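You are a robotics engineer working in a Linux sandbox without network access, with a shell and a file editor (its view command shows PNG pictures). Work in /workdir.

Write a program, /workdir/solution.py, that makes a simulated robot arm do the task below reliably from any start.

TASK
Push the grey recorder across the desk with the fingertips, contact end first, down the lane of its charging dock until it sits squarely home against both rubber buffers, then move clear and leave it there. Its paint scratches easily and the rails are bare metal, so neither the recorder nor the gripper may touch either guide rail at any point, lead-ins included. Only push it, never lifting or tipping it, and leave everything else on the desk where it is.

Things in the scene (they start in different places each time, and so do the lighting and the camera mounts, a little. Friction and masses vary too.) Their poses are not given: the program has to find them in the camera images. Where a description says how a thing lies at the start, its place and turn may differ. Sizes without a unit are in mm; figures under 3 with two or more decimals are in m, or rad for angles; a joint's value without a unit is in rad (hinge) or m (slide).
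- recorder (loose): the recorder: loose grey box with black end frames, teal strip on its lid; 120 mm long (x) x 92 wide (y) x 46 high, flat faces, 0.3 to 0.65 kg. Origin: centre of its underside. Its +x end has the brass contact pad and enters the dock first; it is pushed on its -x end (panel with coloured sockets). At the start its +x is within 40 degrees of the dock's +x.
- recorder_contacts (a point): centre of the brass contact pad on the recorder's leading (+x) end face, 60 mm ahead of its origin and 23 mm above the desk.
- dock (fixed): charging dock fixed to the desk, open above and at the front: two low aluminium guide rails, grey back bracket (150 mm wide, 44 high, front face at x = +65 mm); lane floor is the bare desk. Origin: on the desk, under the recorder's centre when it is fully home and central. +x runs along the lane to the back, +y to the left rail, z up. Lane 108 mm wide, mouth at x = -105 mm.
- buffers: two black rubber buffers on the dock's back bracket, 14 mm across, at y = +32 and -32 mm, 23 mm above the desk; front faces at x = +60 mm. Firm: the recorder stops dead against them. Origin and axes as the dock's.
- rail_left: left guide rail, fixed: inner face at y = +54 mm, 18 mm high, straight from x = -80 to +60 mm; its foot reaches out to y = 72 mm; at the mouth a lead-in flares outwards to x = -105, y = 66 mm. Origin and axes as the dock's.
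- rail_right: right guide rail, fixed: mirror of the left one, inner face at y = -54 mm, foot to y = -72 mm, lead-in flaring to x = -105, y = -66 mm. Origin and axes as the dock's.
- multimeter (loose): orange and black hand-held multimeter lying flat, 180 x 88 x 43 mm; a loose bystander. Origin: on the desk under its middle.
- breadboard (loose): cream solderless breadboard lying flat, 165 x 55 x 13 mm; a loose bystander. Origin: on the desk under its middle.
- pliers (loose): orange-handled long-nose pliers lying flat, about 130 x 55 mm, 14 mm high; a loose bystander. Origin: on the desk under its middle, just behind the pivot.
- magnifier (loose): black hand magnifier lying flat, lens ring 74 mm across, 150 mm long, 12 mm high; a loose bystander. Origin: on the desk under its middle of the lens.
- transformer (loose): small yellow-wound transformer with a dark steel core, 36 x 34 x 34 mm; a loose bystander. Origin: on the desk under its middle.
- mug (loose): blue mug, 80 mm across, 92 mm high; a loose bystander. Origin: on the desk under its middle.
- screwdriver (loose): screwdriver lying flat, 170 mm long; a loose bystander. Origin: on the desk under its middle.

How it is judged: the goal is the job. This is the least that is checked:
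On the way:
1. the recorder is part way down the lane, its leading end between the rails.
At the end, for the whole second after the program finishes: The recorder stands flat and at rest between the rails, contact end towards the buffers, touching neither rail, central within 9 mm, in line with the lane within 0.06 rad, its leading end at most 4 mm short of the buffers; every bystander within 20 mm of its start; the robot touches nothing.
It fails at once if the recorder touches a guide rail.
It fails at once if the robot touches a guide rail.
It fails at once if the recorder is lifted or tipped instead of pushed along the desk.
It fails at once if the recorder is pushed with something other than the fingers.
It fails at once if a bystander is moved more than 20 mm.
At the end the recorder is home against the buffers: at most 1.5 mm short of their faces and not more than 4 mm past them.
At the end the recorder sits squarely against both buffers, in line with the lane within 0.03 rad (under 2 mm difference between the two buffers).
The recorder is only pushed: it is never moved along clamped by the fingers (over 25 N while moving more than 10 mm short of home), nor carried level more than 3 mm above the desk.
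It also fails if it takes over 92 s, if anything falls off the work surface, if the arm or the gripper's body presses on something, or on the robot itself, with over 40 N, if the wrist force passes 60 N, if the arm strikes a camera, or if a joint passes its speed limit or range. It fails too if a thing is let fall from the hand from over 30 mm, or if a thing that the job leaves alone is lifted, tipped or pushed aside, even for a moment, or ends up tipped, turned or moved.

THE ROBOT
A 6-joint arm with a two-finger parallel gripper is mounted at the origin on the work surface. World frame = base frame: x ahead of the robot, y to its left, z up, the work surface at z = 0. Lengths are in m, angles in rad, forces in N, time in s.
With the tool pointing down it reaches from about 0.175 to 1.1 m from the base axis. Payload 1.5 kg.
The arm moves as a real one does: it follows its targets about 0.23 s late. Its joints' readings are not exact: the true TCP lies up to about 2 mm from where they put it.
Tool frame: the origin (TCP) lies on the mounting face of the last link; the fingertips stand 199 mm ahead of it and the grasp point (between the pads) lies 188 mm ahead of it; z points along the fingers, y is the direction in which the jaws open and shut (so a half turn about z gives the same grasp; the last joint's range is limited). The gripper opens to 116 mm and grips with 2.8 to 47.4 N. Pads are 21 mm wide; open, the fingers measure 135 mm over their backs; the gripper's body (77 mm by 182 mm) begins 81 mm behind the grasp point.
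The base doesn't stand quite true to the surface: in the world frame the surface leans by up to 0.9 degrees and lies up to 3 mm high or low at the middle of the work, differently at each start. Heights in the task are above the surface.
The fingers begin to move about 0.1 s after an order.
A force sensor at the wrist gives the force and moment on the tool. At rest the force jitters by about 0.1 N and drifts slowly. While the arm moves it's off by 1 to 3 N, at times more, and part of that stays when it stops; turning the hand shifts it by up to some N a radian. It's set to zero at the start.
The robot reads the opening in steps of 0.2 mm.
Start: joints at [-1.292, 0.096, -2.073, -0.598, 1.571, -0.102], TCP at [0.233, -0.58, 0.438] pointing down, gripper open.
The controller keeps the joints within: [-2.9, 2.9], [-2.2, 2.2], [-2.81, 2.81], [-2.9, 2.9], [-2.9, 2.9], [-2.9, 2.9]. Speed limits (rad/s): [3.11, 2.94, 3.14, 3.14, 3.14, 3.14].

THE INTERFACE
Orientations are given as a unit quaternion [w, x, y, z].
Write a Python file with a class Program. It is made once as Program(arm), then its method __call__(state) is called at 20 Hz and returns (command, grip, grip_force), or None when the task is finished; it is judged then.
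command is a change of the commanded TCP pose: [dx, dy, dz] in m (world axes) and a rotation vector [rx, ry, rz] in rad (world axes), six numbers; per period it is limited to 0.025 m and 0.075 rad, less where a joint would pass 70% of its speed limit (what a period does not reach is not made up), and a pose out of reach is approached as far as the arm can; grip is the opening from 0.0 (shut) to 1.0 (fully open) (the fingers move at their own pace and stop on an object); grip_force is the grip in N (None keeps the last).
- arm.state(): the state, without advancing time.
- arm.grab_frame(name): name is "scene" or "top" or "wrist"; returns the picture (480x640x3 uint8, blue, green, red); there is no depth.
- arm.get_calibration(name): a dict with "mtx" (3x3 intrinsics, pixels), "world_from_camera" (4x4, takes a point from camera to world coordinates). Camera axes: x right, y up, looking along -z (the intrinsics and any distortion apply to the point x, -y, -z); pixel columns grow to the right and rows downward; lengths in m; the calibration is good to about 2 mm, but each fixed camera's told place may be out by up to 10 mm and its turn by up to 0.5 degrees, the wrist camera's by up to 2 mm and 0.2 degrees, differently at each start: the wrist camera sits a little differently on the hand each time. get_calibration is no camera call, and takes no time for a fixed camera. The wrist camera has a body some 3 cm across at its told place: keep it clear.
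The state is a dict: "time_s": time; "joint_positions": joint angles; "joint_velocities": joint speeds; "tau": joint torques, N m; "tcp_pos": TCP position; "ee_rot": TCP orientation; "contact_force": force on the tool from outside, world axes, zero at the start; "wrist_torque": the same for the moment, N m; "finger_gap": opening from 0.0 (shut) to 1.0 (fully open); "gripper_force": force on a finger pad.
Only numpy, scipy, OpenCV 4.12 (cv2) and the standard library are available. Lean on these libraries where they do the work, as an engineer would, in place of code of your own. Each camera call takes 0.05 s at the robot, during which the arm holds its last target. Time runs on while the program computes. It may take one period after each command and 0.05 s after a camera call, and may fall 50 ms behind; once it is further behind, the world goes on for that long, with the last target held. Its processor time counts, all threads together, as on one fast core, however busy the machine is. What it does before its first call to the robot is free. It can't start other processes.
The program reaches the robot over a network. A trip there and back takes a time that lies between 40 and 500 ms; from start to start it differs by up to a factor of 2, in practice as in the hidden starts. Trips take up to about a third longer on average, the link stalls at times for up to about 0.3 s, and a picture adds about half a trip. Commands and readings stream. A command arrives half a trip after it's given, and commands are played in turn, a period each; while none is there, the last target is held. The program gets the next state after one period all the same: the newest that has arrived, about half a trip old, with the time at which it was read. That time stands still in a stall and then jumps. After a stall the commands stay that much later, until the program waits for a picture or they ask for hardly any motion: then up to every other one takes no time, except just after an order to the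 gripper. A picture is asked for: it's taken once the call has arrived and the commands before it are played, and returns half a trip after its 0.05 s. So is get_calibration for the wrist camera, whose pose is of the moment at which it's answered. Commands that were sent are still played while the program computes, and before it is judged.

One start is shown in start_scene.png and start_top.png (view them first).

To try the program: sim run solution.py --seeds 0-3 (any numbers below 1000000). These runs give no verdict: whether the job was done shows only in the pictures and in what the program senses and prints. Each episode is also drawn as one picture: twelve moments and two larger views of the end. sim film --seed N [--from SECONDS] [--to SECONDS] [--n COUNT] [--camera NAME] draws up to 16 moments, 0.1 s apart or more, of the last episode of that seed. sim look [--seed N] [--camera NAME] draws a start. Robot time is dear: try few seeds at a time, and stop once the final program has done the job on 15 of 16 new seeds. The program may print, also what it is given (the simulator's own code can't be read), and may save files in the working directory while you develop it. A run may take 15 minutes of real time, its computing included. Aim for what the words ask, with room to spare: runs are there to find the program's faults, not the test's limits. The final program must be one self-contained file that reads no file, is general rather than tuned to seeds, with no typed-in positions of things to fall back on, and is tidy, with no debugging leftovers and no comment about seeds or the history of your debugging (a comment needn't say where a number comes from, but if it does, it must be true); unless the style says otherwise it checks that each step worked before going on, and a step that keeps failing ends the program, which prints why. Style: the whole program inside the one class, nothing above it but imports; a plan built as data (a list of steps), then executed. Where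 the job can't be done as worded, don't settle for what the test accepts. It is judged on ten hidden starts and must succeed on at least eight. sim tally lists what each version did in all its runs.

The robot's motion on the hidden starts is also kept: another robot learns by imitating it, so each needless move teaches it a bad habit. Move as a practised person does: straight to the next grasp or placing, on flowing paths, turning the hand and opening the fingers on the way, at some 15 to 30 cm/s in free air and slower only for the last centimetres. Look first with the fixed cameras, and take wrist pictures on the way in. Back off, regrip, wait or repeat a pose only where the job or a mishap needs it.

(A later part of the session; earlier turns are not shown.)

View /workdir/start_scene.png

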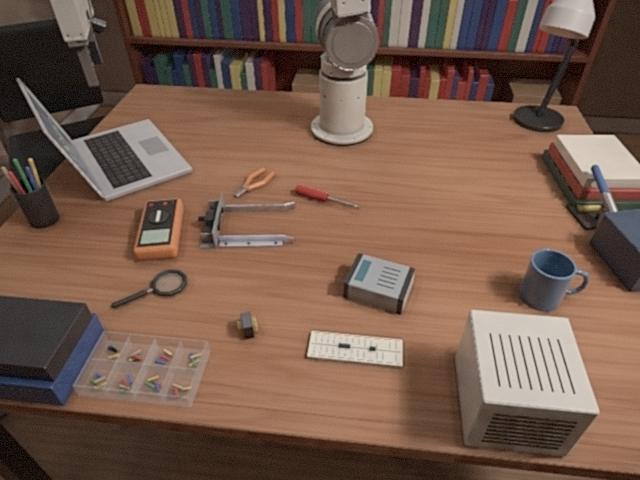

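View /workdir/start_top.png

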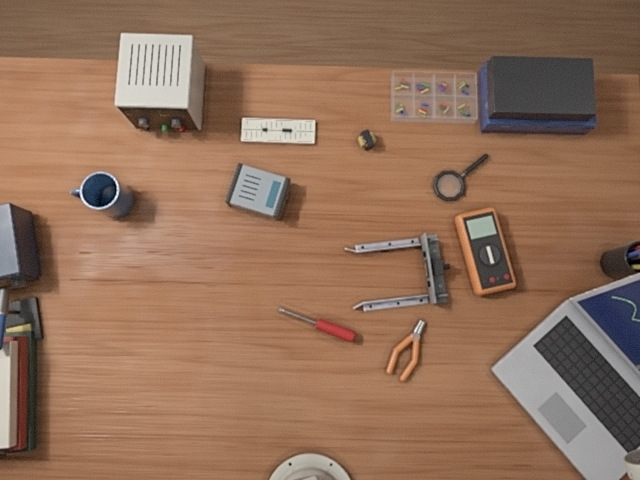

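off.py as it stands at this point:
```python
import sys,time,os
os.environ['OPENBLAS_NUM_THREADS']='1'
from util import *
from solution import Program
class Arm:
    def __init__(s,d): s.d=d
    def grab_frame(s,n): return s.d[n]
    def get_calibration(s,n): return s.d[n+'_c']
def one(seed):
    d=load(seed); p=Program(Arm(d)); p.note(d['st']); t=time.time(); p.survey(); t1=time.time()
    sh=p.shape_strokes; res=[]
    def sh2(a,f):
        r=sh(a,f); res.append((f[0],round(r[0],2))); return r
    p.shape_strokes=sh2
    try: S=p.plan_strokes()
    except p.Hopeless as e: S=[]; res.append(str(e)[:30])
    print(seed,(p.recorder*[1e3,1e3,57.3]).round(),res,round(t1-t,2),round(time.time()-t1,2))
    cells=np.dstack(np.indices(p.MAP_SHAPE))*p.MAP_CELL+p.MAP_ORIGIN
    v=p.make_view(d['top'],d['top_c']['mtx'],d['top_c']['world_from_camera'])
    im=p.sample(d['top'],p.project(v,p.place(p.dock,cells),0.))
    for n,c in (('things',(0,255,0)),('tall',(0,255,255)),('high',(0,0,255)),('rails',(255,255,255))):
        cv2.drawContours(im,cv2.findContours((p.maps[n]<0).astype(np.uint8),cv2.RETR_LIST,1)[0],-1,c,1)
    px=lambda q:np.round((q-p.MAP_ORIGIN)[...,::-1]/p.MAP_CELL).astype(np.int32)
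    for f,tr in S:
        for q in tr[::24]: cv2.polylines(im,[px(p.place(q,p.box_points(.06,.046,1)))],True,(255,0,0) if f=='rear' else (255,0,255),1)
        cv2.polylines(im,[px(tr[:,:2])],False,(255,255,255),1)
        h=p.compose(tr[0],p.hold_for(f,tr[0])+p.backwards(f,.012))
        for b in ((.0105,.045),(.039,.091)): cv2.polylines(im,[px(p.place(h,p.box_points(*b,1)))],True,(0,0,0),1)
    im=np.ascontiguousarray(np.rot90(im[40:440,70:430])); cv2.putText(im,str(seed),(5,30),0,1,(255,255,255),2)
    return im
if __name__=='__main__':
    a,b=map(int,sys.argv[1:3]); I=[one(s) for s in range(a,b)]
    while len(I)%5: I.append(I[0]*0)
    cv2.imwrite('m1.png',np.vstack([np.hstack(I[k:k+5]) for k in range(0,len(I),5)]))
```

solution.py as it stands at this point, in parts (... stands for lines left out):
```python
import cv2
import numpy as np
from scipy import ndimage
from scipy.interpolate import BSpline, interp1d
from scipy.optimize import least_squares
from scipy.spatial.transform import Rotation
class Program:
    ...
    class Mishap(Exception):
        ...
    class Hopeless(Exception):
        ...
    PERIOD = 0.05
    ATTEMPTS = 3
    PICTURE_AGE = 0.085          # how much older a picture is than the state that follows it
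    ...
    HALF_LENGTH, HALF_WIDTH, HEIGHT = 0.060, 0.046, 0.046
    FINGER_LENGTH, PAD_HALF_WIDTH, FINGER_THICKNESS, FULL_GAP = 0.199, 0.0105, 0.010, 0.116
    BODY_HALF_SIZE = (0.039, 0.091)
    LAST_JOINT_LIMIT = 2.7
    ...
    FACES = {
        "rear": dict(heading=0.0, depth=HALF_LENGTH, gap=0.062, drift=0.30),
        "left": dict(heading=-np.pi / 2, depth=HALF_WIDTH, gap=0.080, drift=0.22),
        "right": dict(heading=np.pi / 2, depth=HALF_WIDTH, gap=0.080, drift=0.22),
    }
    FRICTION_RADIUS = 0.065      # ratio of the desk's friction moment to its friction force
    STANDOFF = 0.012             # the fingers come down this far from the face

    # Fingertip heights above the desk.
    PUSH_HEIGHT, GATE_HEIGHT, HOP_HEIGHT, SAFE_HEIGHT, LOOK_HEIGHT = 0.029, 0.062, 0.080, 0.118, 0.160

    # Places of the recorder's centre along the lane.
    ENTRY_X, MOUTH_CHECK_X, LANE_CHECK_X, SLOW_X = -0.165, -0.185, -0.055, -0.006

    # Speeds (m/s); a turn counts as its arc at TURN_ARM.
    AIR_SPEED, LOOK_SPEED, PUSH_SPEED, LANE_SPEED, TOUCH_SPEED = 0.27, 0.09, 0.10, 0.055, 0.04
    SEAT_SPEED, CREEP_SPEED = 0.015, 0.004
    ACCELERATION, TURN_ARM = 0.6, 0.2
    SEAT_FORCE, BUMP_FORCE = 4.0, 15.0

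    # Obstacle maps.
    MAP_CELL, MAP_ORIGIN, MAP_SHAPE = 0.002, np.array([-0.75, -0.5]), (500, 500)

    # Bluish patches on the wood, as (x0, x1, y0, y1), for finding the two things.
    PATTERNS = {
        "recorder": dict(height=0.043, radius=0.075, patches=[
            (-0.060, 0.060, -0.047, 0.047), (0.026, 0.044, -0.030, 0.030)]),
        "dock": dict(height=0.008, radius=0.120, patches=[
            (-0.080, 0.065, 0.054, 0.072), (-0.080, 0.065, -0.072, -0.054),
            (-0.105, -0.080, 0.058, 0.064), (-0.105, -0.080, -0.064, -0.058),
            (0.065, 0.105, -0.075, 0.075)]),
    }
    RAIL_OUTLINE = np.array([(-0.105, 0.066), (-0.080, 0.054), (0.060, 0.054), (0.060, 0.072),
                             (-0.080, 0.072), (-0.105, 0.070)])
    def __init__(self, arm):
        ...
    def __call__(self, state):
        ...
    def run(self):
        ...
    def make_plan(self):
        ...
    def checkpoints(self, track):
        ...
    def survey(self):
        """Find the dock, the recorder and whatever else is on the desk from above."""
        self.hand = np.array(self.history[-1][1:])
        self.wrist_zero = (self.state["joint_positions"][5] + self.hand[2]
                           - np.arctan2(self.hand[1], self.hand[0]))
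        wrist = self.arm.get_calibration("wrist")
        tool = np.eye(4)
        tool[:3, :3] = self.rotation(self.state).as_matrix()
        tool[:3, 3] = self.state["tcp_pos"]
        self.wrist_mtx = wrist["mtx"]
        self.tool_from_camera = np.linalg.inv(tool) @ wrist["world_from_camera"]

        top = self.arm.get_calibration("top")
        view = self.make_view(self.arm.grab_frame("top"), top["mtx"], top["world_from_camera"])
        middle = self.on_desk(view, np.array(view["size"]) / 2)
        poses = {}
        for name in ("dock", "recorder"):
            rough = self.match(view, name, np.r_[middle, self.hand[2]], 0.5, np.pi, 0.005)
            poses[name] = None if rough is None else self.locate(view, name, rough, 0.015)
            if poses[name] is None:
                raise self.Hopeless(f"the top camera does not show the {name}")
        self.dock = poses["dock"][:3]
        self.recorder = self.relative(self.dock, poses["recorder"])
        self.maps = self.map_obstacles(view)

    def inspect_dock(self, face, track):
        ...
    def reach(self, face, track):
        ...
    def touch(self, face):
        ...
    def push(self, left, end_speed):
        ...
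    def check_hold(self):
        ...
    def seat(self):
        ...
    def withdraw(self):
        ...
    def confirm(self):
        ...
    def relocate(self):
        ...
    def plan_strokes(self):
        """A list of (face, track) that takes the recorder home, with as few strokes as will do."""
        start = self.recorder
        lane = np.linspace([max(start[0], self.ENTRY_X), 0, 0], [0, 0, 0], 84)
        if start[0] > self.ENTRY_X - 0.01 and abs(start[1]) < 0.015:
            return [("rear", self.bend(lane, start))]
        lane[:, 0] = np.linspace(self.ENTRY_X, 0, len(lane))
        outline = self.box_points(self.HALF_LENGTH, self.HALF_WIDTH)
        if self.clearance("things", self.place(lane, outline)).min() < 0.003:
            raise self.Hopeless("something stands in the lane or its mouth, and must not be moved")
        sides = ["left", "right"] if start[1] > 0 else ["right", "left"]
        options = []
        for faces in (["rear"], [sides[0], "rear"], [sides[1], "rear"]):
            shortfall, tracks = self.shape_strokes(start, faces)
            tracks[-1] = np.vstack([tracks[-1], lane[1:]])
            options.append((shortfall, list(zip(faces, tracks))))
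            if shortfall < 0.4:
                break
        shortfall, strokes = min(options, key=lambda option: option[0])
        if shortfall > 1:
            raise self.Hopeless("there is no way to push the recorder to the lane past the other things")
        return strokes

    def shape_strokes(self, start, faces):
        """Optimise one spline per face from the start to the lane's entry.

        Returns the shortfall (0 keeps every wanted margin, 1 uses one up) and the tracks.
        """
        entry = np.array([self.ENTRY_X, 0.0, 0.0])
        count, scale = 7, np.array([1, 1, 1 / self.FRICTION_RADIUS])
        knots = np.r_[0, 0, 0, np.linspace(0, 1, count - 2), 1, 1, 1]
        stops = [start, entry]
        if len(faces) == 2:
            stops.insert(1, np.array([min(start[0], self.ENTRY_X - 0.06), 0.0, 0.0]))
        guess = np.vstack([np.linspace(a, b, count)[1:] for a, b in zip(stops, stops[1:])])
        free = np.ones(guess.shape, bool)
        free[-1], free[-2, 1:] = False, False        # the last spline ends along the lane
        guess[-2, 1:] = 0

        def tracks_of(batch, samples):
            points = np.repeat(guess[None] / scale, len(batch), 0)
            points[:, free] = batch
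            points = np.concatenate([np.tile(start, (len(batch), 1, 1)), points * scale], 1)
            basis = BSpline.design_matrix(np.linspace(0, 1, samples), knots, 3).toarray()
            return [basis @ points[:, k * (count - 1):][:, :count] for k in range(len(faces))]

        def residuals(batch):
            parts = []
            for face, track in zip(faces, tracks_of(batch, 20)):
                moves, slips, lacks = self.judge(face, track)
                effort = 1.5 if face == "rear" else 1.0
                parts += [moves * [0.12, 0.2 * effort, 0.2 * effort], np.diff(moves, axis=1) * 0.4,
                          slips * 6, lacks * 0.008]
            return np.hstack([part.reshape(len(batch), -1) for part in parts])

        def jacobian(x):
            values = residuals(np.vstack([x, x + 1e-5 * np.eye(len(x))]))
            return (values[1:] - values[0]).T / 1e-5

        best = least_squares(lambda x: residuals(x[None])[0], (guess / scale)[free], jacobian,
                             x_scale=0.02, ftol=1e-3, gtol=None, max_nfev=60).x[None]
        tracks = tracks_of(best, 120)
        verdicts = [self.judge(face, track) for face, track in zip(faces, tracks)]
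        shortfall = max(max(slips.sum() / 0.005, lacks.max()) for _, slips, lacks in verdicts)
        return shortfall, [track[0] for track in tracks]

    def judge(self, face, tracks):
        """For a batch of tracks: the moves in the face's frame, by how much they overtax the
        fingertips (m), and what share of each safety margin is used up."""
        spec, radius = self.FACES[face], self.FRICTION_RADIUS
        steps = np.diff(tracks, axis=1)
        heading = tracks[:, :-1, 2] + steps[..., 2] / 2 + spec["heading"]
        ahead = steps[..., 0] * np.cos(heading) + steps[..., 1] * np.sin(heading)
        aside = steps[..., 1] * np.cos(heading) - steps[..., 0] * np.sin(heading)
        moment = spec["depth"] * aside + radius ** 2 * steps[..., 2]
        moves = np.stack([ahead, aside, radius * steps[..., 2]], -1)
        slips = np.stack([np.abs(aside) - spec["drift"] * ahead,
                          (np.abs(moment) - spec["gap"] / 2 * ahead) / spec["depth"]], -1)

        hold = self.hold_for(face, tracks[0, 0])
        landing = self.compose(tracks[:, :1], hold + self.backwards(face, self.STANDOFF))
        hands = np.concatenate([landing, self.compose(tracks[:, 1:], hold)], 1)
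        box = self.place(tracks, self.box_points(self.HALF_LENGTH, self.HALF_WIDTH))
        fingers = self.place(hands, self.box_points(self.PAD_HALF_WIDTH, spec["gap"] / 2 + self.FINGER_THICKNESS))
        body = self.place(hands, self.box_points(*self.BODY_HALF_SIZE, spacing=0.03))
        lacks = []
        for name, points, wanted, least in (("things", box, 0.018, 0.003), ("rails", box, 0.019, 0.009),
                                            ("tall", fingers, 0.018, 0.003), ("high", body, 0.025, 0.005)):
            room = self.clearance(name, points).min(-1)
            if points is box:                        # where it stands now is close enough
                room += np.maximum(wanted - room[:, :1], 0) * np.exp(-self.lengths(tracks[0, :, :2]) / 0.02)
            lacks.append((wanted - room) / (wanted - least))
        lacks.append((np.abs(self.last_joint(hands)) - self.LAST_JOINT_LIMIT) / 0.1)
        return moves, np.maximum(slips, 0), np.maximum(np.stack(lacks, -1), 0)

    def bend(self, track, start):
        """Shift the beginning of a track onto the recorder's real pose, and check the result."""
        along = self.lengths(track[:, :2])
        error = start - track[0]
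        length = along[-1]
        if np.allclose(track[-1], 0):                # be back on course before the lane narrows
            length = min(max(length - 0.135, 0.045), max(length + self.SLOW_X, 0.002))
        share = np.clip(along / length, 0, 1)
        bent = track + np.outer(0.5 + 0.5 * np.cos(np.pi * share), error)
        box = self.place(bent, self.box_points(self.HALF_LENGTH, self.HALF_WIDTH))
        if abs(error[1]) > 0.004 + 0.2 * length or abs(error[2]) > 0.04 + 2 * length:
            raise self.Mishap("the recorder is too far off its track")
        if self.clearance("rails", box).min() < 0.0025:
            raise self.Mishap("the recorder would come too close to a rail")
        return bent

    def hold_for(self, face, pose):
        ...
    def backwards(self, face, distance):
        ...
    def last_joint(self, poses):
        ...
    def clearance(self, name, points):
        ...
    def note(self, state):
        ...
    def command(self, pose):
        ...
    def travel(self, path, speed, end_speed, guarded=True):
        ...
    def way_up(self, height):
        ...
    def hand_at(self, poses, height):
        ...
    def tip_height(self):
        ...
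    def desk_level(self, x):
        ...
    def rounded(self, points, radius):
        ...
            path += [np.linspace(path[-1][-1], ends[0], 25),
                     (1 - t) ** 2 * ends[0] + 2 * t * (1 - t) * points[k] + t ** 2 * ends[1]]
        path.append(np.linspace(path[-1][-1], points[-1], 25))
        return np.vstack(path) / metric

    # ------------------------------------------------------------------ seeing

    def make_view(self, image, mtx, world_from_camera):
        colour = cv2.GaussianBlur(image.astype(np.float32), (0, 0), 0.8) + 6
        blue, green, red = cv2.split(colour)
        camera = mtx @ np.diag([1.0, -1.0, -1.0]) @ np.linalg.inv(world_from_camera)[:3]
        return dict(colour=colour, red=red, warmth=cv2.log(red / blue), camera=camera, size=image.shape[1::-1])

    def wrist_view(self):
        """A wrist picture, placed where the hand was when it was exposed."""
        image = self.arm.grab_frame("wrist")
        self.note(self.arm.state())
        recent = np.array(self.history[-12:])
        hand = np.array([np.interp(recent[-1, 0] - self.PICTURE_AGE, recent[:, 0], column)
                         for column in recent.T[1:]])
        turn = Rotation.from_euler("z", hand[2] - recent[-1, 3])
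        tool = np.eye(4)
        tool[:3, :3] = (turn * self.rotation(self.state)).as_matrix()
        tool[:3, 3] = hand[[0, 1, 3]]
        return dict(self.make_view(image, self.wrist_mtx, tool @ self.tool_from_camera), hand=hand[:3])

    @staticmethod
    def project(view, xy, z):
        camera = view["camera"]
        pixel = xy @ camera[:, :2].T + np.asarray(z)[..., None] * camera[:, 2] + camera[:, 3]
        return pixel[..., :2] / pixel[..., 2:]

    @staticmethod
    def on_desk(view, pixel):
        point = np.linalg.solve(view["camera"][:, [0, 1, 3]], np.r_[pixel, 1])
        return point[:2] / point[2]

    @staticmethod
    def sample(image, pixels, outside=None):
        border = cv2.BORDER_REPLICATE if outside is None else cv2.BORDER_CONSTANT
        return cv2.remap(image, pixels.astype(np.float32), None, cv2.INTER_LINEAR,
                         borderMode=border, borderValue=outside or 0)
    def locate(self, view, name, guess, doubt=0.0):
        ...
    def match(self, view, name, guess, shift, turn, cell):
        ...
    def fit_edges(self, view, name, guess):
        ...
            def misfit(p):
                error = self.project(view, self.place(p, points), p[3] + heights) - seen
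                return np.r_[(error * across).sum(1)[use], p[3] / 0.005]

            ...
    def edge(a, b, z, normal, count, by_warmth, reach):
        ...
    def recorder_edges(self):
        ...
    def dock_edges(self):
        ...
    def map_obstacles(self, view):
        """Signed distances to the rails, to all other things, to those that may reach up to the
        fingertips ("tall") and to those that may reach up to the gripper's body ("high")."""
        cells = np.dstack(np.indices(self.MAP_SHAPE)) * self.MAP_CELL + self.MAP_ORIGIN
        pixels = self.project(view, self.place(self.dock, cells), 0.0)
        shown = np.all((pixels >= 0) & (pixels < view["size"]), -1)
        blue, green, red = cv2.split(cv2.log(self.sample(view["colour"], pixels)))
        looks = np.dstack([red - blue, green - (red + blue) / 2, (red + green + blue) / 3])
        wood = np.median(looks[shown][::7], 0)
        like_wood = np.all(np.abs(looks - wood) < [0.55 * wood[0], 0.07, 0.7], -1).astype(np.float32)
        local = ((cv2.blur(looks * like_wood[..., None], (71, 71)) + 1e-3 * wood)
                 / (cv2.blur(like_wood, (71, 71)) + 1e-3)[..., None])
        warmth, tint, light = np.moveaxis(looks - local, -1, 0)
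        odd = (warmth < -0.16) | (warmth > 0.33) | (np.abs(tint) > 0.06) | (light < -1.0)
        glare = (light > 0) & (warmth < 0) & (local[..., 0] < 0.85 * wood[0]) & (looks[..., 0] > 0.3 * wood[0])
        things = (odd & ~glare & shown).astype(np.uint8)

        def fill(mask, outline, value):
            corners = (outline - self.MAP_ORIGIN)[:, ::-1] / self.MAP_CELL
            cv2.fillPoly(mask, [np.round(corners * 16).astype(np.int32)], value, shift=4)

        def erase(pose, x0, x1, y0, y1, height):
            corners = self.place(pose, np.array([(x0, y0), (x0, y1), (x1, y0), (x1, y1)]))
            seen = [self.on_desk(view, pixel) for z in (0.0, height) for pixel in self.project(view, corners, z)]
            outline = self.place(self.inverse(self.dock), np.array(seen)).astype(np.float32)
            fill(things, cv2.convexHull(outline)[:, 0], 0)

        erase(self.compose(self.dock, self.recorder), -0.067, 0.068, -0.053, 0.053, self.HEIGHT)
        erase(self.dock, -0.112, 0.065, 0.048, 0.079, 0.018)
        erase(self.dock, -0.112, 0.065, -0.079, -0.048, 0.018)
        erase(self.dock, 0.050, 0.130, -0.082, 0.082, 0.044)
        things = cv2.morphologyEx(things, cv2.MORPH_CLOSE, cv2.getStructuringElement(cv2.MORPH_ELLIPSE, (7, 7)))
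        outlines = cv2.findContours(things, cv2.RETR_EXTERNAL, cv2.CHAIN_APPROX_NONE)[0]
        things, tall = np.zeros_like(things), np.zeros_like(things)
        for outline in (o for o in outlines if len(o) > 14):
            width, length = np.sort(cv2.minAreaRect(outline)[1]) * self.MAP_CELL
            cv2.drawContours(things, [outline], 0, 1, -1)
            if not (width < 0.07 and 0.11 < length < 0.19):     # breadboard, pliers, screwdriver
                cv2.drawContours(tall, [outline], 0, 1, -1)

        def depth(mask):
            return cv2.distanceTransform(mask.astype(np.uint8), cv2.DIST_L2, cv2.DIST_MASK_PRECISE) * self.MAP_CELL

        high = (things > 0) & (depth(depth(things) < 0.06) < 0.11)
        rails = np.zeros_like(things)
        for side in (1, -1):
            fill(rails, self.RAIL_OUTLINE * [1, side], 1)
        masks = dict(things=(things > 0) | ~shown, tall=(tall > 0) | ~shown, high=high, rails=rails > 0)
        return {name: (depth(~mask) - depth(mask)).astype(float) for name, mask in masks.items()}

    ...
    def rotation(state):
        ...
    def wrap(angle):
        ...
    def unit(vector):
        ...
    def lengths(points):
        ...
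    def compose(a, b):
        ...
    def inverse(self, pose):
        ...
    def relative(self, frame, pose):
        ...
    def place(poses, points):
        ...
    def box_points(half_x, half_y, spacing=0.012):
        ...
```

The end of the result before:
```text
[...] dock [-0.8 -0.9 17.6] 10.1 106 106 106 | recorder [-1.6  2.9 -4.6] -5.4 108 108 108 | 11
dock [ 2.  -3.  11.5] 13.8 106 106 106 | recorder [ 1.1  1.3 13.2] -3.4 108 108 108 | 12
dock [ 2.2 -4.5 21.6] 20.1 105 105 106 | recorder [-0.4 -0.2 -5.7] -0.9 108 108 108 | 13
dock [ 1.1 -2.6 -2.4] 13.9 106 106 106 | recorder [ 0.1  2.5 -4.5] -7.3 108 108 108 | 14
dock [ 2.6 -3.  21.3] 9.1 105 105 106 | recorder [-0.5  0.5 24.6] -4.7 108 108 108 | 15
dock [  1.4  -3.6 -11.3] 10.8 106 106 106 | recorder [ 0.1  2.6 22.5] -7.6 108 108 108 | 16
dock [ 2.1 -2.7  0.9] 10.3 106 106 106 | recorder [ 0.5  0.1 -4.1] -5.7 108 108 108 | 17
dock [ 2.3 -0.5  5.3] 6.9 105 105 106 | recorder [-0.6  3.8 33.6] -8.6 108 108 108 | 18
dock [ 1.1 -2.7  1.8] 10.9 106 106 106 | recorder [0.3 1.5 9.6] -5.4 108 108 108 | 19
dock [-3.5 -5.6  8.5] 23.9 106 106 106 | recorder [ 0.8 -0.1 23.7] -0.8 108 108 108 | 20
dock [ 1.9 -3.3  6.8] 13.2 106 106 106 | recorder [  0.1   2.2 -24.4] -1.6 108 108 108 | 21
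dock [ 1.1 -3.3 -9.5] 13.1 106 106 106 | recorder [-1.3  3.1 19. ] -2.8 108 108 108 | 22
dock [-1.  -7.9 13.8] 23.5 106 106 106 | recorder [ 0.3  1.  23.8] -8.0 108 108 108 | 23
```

```bash
cd /workdir; python3 - <<'E'
s=open('solution.py').read()
s=s.replace("p[3] / 0.005]","p[3] * view[\"level_weight\"]]")
s=s.replace("def make_view(self, image, mtx, world_from_camera):\n","def make_view(self, image, mtx, world_from_camera, close):\n        \"\"\"Only a close view can tell the desk's height from the apparent size of things.\"\"\"\n")
s=s.replace("camera=camera, size=image.shape[1::-1])","camera=camera,\n                    size=image.shape[1::-1], level_weight=100 if close else 1e5)")
s=s.replace('top["world_from_camera"])','top["world_from_camera"], close=False)')
s=s.replace("tool @ self.tool_from_camera), hand","tool @ self.tool_from_camera, close=True), hand")
open('solution.py','w').write(s)
E
sed -i "s/\['world_from_camera'\])$/['world_from_camera'],False)/; s/round(r\[0\],2)/round(float(r[0]),2)/" off.py; python3 off.py 0 24
```

View /workdir/m1.png

```text
0 [-384.  161.   16.] [('rear', 0.15)] 0.22 0.06
1 [-257.  154.  -12.] [('rear', 9.27), ('left', 0.15)] 0.2 0.14
2 [-390.   67.  -12.] [('rear', 0.15)] 0.21 0.02
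3 [-199.  127.  -16.] [('rear', 17.45), ('left', 0.15)] 0.2 0.12
4 [-200. -157.  -17.] ['something stands in the lane o'] 0.2 0.0
5 [-373. -121.   -6.] [('rear', 0.15)] 0.2 0.02
6 [-327.   79.    1.] [('rear', 0.15)] 0.2 0.03
7 [-334.  -33.   12.] [('rear', 0.15)] 0.2 0.01
8 [-267.  -68.  -15.] [('rear', 8.21), ('right', 0.15)] 0.21 0.1
9 [-262.   48.   16.] [('rear', 5.53), ('left', 0.15)] 0.2 0.11
10 [-270. -162.   24.] [('rear', 3.61), ('right', 0.15)] 0.21 0.09
11 [-476.  108.   -8.] [('rear', 0.37)] 0.21 0.02
12 [-284.   10.    6.] [('rear', 0.15)] 0.21 0.01
13 [-276. -221.   -2.] [('rear', 8.52), ('right', 0.15)] 0.21 0.08
14 [-332.   36.   15.] [('rear', 0.15)] 0.21 0.03
15 [-144. -246.    6.] ['something stands in the lane o'] 0.21 0.0
16 [-311.  -85.    6.] ['something stands in the lane o'] 0.21 0.0
17 [-214. -119.   -5.] [('rear', 20.2), ('right', 0.15)] 0.21 0.09
18 [-392.    9.   27.] [('rear', 0.15)] 0.21 0.01
19 [-239. -221.    5.] [('rear', 12.83), ('right', 0.15)] 0.21 0.07
20 [-338. -125.   27.] [('rear', 0.15)] 0.21 0.04
21 [-304.   70.   -2.] [('rear', 1.41), ('left', 0.65), ('right', 6.64)] 0.21 0.26
22 [-304.  222.   10.] [('rear', 7.79), ('left', 0.82), ('right', 50.35)] 0.2 0.2
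23 [-383. -140.   13.] [('rear', 0.15)] 0.2 0.04
```

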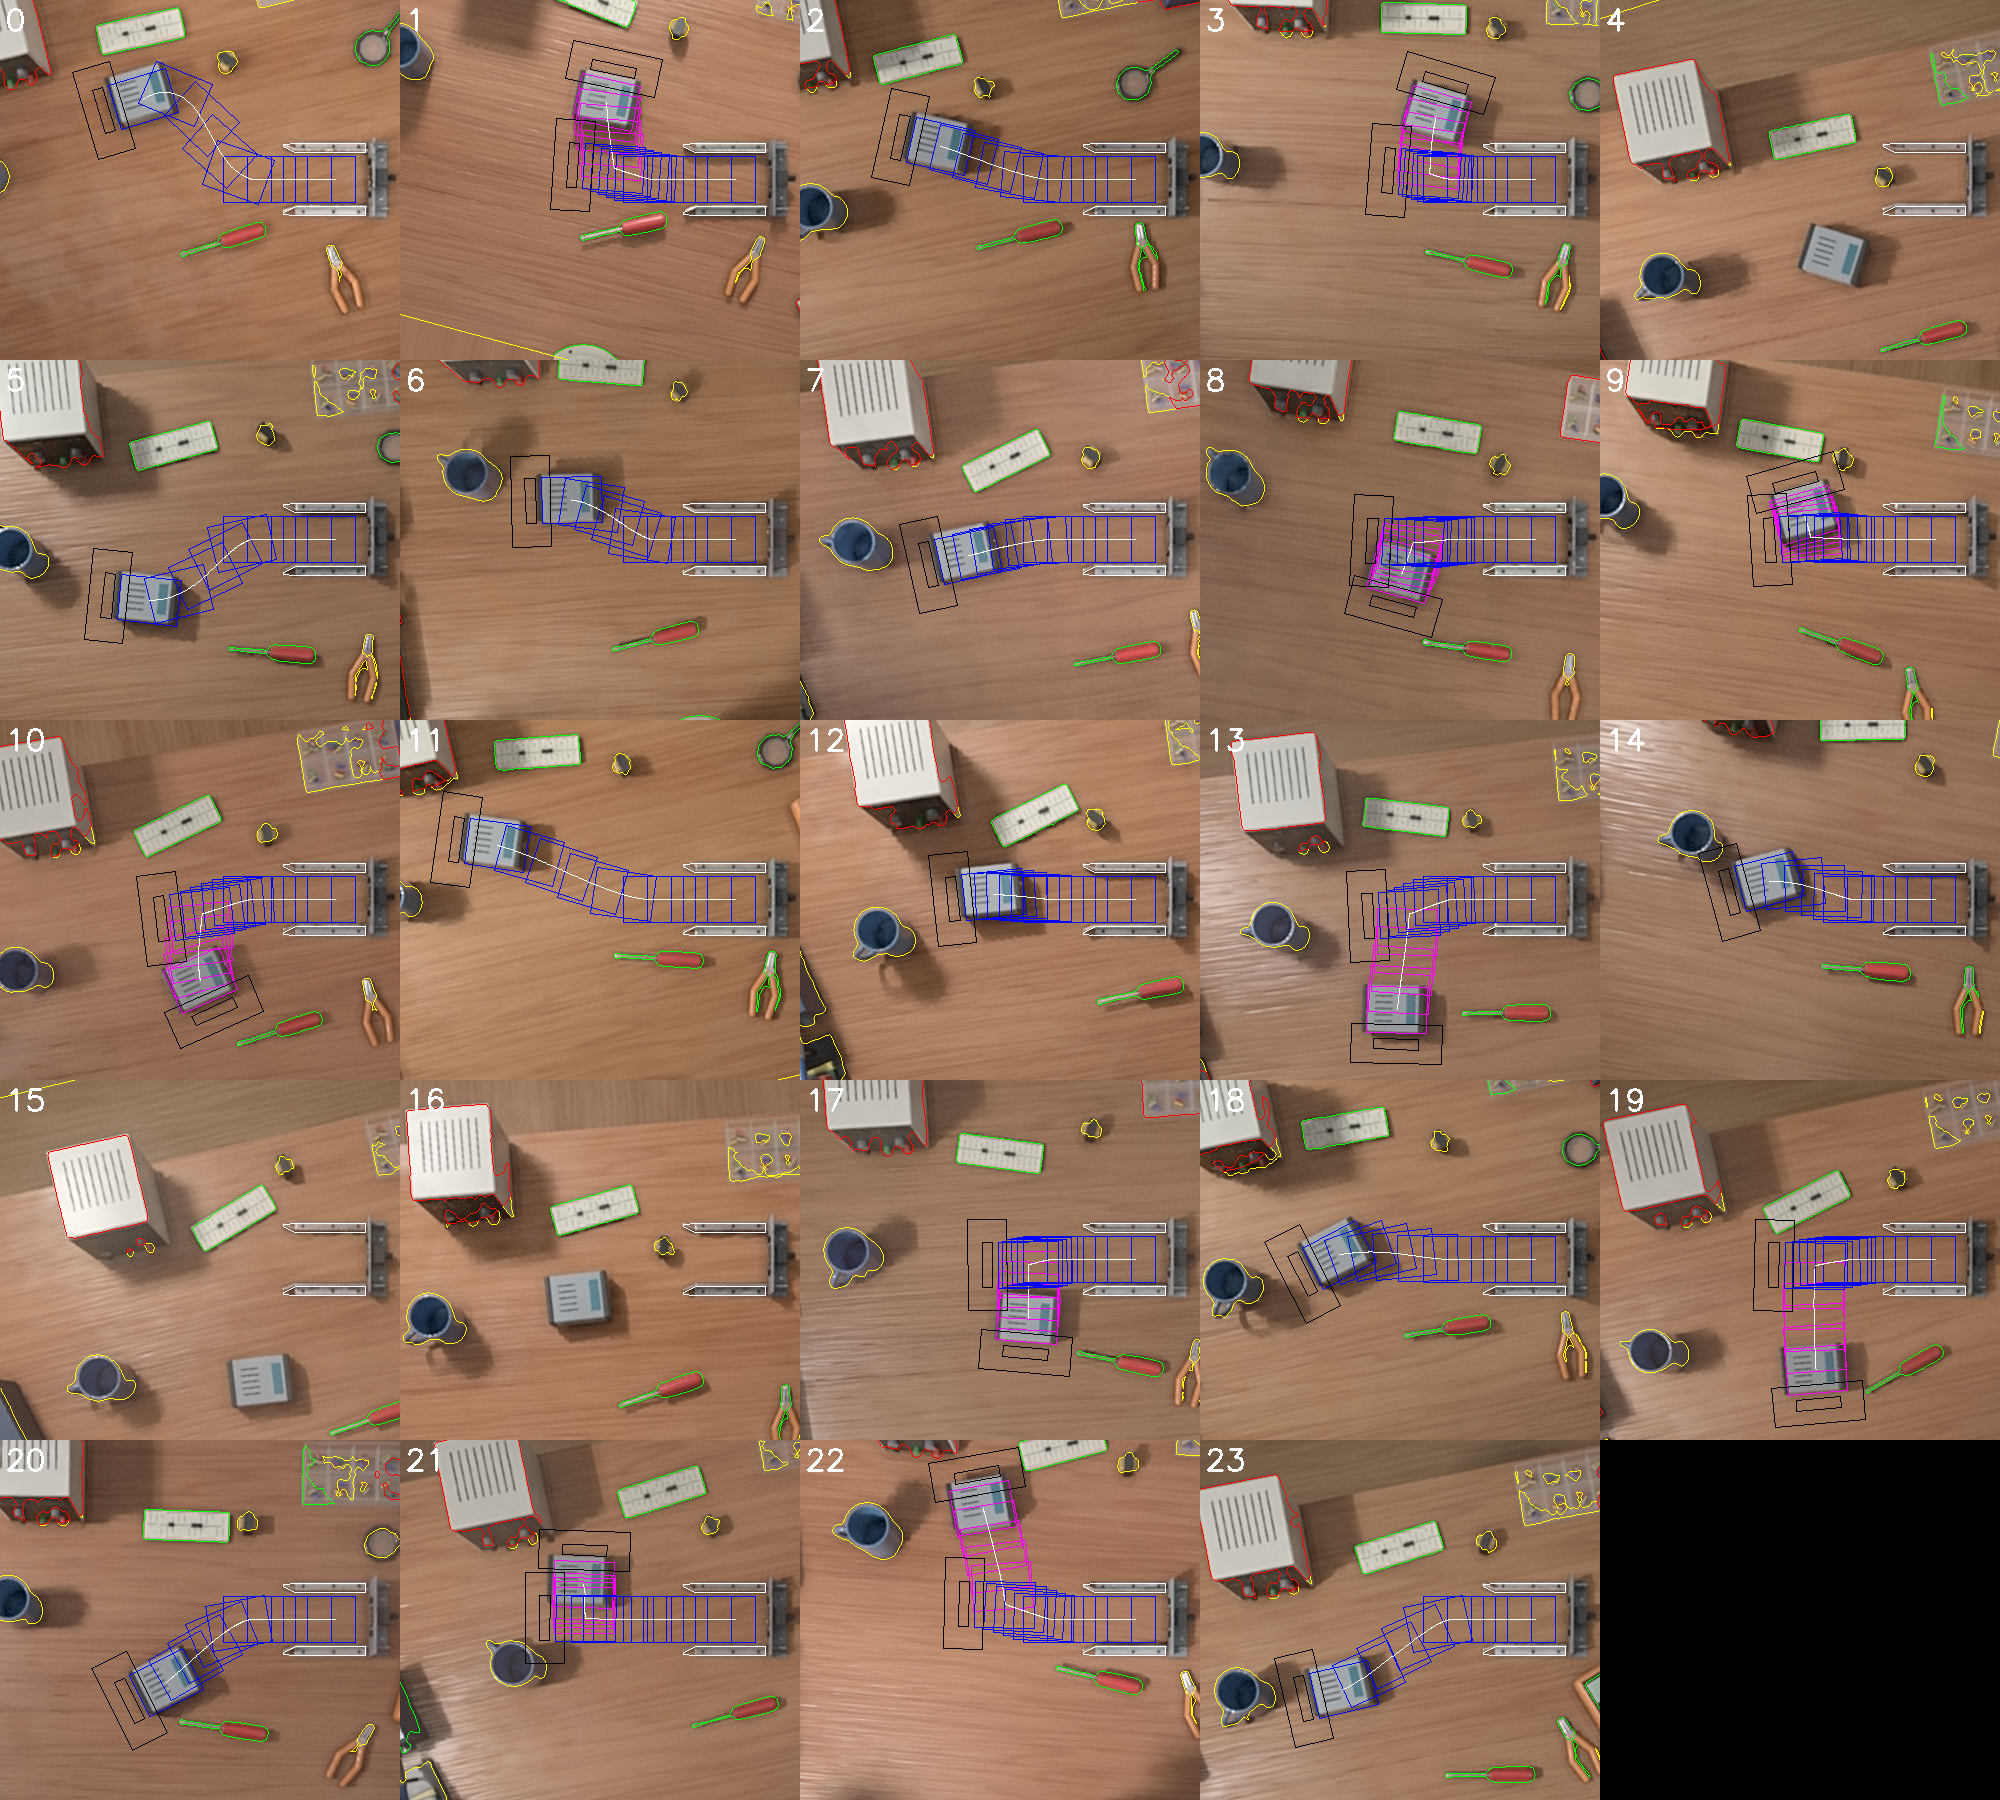

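```bash
cd /workdir; python3 - <<'E'
s=open('solution.py').read()
def rep(a,b):
    global s
    assert s.count(a)==1,(a,s.count(a)); s=s.replace(a,b)
rep('''    ENTRY_X, MOUTH_CHECK_X, LANE_CHECK_X, SLOW_X = -0.165, -0.185, -0.055, -0.006
''','''    ENTRY_X, LATE_ENTRY_X = -0.165, -0.140       # where it is to be in line, and at the latest
    MOUTH_CHECK_X, LANE_CHECK_X, SLOW_X = -0.185, -0.055, -0.006
''')
rep('''np.array([-0.75, -0.5]), (500, 500)
''','''np.array([-0.75, -0.5]), (500, 500)
    CASE_HEIGHT = 0.15           # of the large pale instrument case that shares the desk
''')
a=s.index("        lane = np.linspace([max(start[0]"); b=s.index("        shortfall, strokes = min(")
s=s[:a]+'''        if start[0] > self.ENTRY_X - 0.01 and abs(start[1]) < 0.015:
            return [("rear", self.bend(self.lane_from(min(start[0], -0.001)), start))]
        outline = self.box_points(self.HALF_LENGTH, self.HALF_WIDTH)
        entries = [x for x in (self.ENTRY_X, self.LATE_ENTRY_X)
                   if self.clearance("things", self.place(self.lane_from(x), outline)).min() > 0.003]
        if not entries:
            raise self.Hopeless("something stands in the lane or its mouth, and must not be moved")
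        near, far = ("left", "right") if start[1] > 0 else ("right", "left")
        choices = [(x, faces) for x in entries for faces in (["rear"], [near, "rear"])]
        options = []
        for entry, faces in choices + [(entries[0], [far, "rear"])]:
            shortfall, tracks = self.shape_strokes(start, faces, entry)
            tracks[-1] = np.vstack([tracks[-1], self.lane_from(entry)[1:]])
            options.append((shortfall, list(zip(faces, tracks))))
            if shortfall < 0.4:
                break
'''+s[b:]
rep('''    def shape_strokes(self, start, faces):''','''    @staticmethod
    def lane_from(x):
        return np.linspace([x, 0, 0], [0, 0, 0], int(-x / 0.002) + 2)

    def shape_strokes(self, start, faces, entry_x):''')
rep("entry = np.array([self.ENTRY_X, 0.0, 0.0])","entry = np.array([entry_x, 0.0, 0.0])")
rep("min(start[0], self.ENTRY_X - 0.06)","min(start[0], entry_x - 0.06)")
rep('''        lacks = []
        for name, points, wanted, least in (("things", box, 0.018, 0.003), ("rails", box, 0.019, 0.009),
                                            ("tall", fingers, 0.018, 0.003), ("high", body, 0.025, 0.005)):
''','''        funnel = np.interp(tracks[..., 0], [self.ENTRY_X, self.LATE_ENTRY_X], [0.017, 0.006])
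        funnel = np.where(np.abs(tracks[..., 1]) < 0.03, funnel, 0.017)
        lacks = []
        for name, points, wanted, least in (("things", box, 0.018, 0.003), ("rails", box, funnel, 0.55 * funnel),
                                            ("tall", fingers, 0.018, 0.003), ("high", body, 0.025, 0.005)):
''')
rep("if abs(error[1]) > 0.004","if np.linalg.norm(error[:2]) > 0.004")
a=s.index("        pixels = self.project(view, self.place(self.dock, cells), 0.0)"); b=s.index("        wood = np.median")
s=s[:a]+'''
        def look(height):
            pixels = self.project(view, self.place(self.dock, cells), height)
            blue, green, red = cv2.split(cv2.log(self.sample(view["colour"], pixels)))
            return (np.dstack([red - blue, green - (red + blue) / 2, (red + green + blue) / 3]),
                    np.all((pixels >= 0) & (pixels < view["size"]), -1))

        looks, shown = look(0.0)
'''+s[b:]
rep("odd = (warmth < -0.16) | (warmth > 0.33) | (np.abs(tint) > 0.06) | (light < -1.0)",
    "too_warm = warmth > np.where(light > 0, 0.16, 0.33)      # shadows are a little warmer too\n        odd = too_warm | (warmth < -0.16) | (np.abs(tint) > 0.06) | (light < -1.0)")
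rep('''        high = (things > 0) & (depth(depth(things) < 0.06) < 0.11)
''','''        looks, _ = look(self.CASE_HEIGHT)
        pale = ((looks[..., 0] < 0.45 * wood[0]) & (looks[..., 2] > wood[2] + 0.1)).astype(np.uint8)
        pale = cv2.morphologyEx(pale, cv2.MORPH_CLOSE, np.ones((5, 5))) > 0
        high = pale & (depth(depth(pale) < 0.055) < 0.08)
        unsafe = (depth(~high) < 0.015) | ~shown
''')
rep("(things > 0) | ~shown, tall=(tall > 0) | ~shown","(things > 0) | unsafe, tall=(tall > 0) | unsafe")
open('solution.py','w').write(s)
E
sed -i "s/def sh2(a,f):/def sh2(a,f,e):/; s/r=sh(a,f);/r=sh(a,f,e);/" off.py; python3 off.py 0 24
```

View /workdir/m1.png

```text
0 [-384.  161.   16.] [('rear', 0.8), ('left', 0.01)] 0.31 0.13
1 [-257.  154.  -12.] [('rear', 9.19), ('left', 0.0)] 0.25 0.16
2 [-390.   67.  -12.] [('rear', 0.0)] 0.25 0.02
3 [-199.  127.  -16.] [('rear', 18.42), ('left', 0.0)] 0.25 0.13
4 [-200. -157.  -17.] ['something stands in the lane o'] 0.28 0.0
5 [-373. -121.   -6.] [('rear', 0.02)] 0.27 0.05
6 [-327.   79.    1.] [('rear', 0.01)] 0.25 0.03
7 [-334.  -33.   12.] [('rear', 0.0)] 0.25 0.01
8 [-267.  -68.  -15.] [('rear', 8.19), ('right', 0.0)] 0.25 0.12
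9 [-262.   48.   16.] [('rear', 5.52), ('left', 0.0)] 0.25 0.13
10 [-270. -162.   24.] [('rear', 3.61), ('right', 0.0)] 0.26 0.09
11 [-476.  108.   -8.] [('rear', 1.01), ('left', 1.27), ('rear', 1.01), ('left', 1.27), ('right', 3.54), 'there is no way to push the re'] 0.27 0.5
12 [-284.   10.    6.] [('rear', 0.0)] 0.25 0.01
13 [-276. -221.   -2.] [('rear', 8.51), ('right', 0.0)] 0.26 0.09
14 [-332.   36.   15.] [('rear', 0.01)] 0.28 0.06
15 [-144. -246.    6.] [('rear', 18.44), ('right', 0.87), ('left', 55.24)] 0.27 0.51
16 [-311.  -85.    6.] ['something stands in the lane o'] 0.27 0.0
17 [-214. -119.   -5.] [('rear', 20.19), ('right', 0.0)] 0.26 0.11
18 [-392.    9.   27.] [('rear', 0.0)] 0.24 0.02
19 [-239. -221.    5.] [('rear', 12.82), ('right', 0.01)] 0.25 0.1
20 [-338. -125.   27.] [('rear', 0.01)] 0.24 0.03
21 [-304.   70.   -2.] [('rear', 2.22), ('left', 2.67), ('rear', 2.22), ('left', 2.67), ('right', 8.34), 'there is no way to push the re'] 0.25 0.38
22 [-304.  222.   10.] [('rear', 7.71), ('left', 1.47), ('rear', 4.03), ('left', 1.47), ('right', 50.35), 'there is no way to push the re'] 0.24 0.32
23 [-383. -140.   13.] [('rear', 0.01)] 0.24 0.06
```

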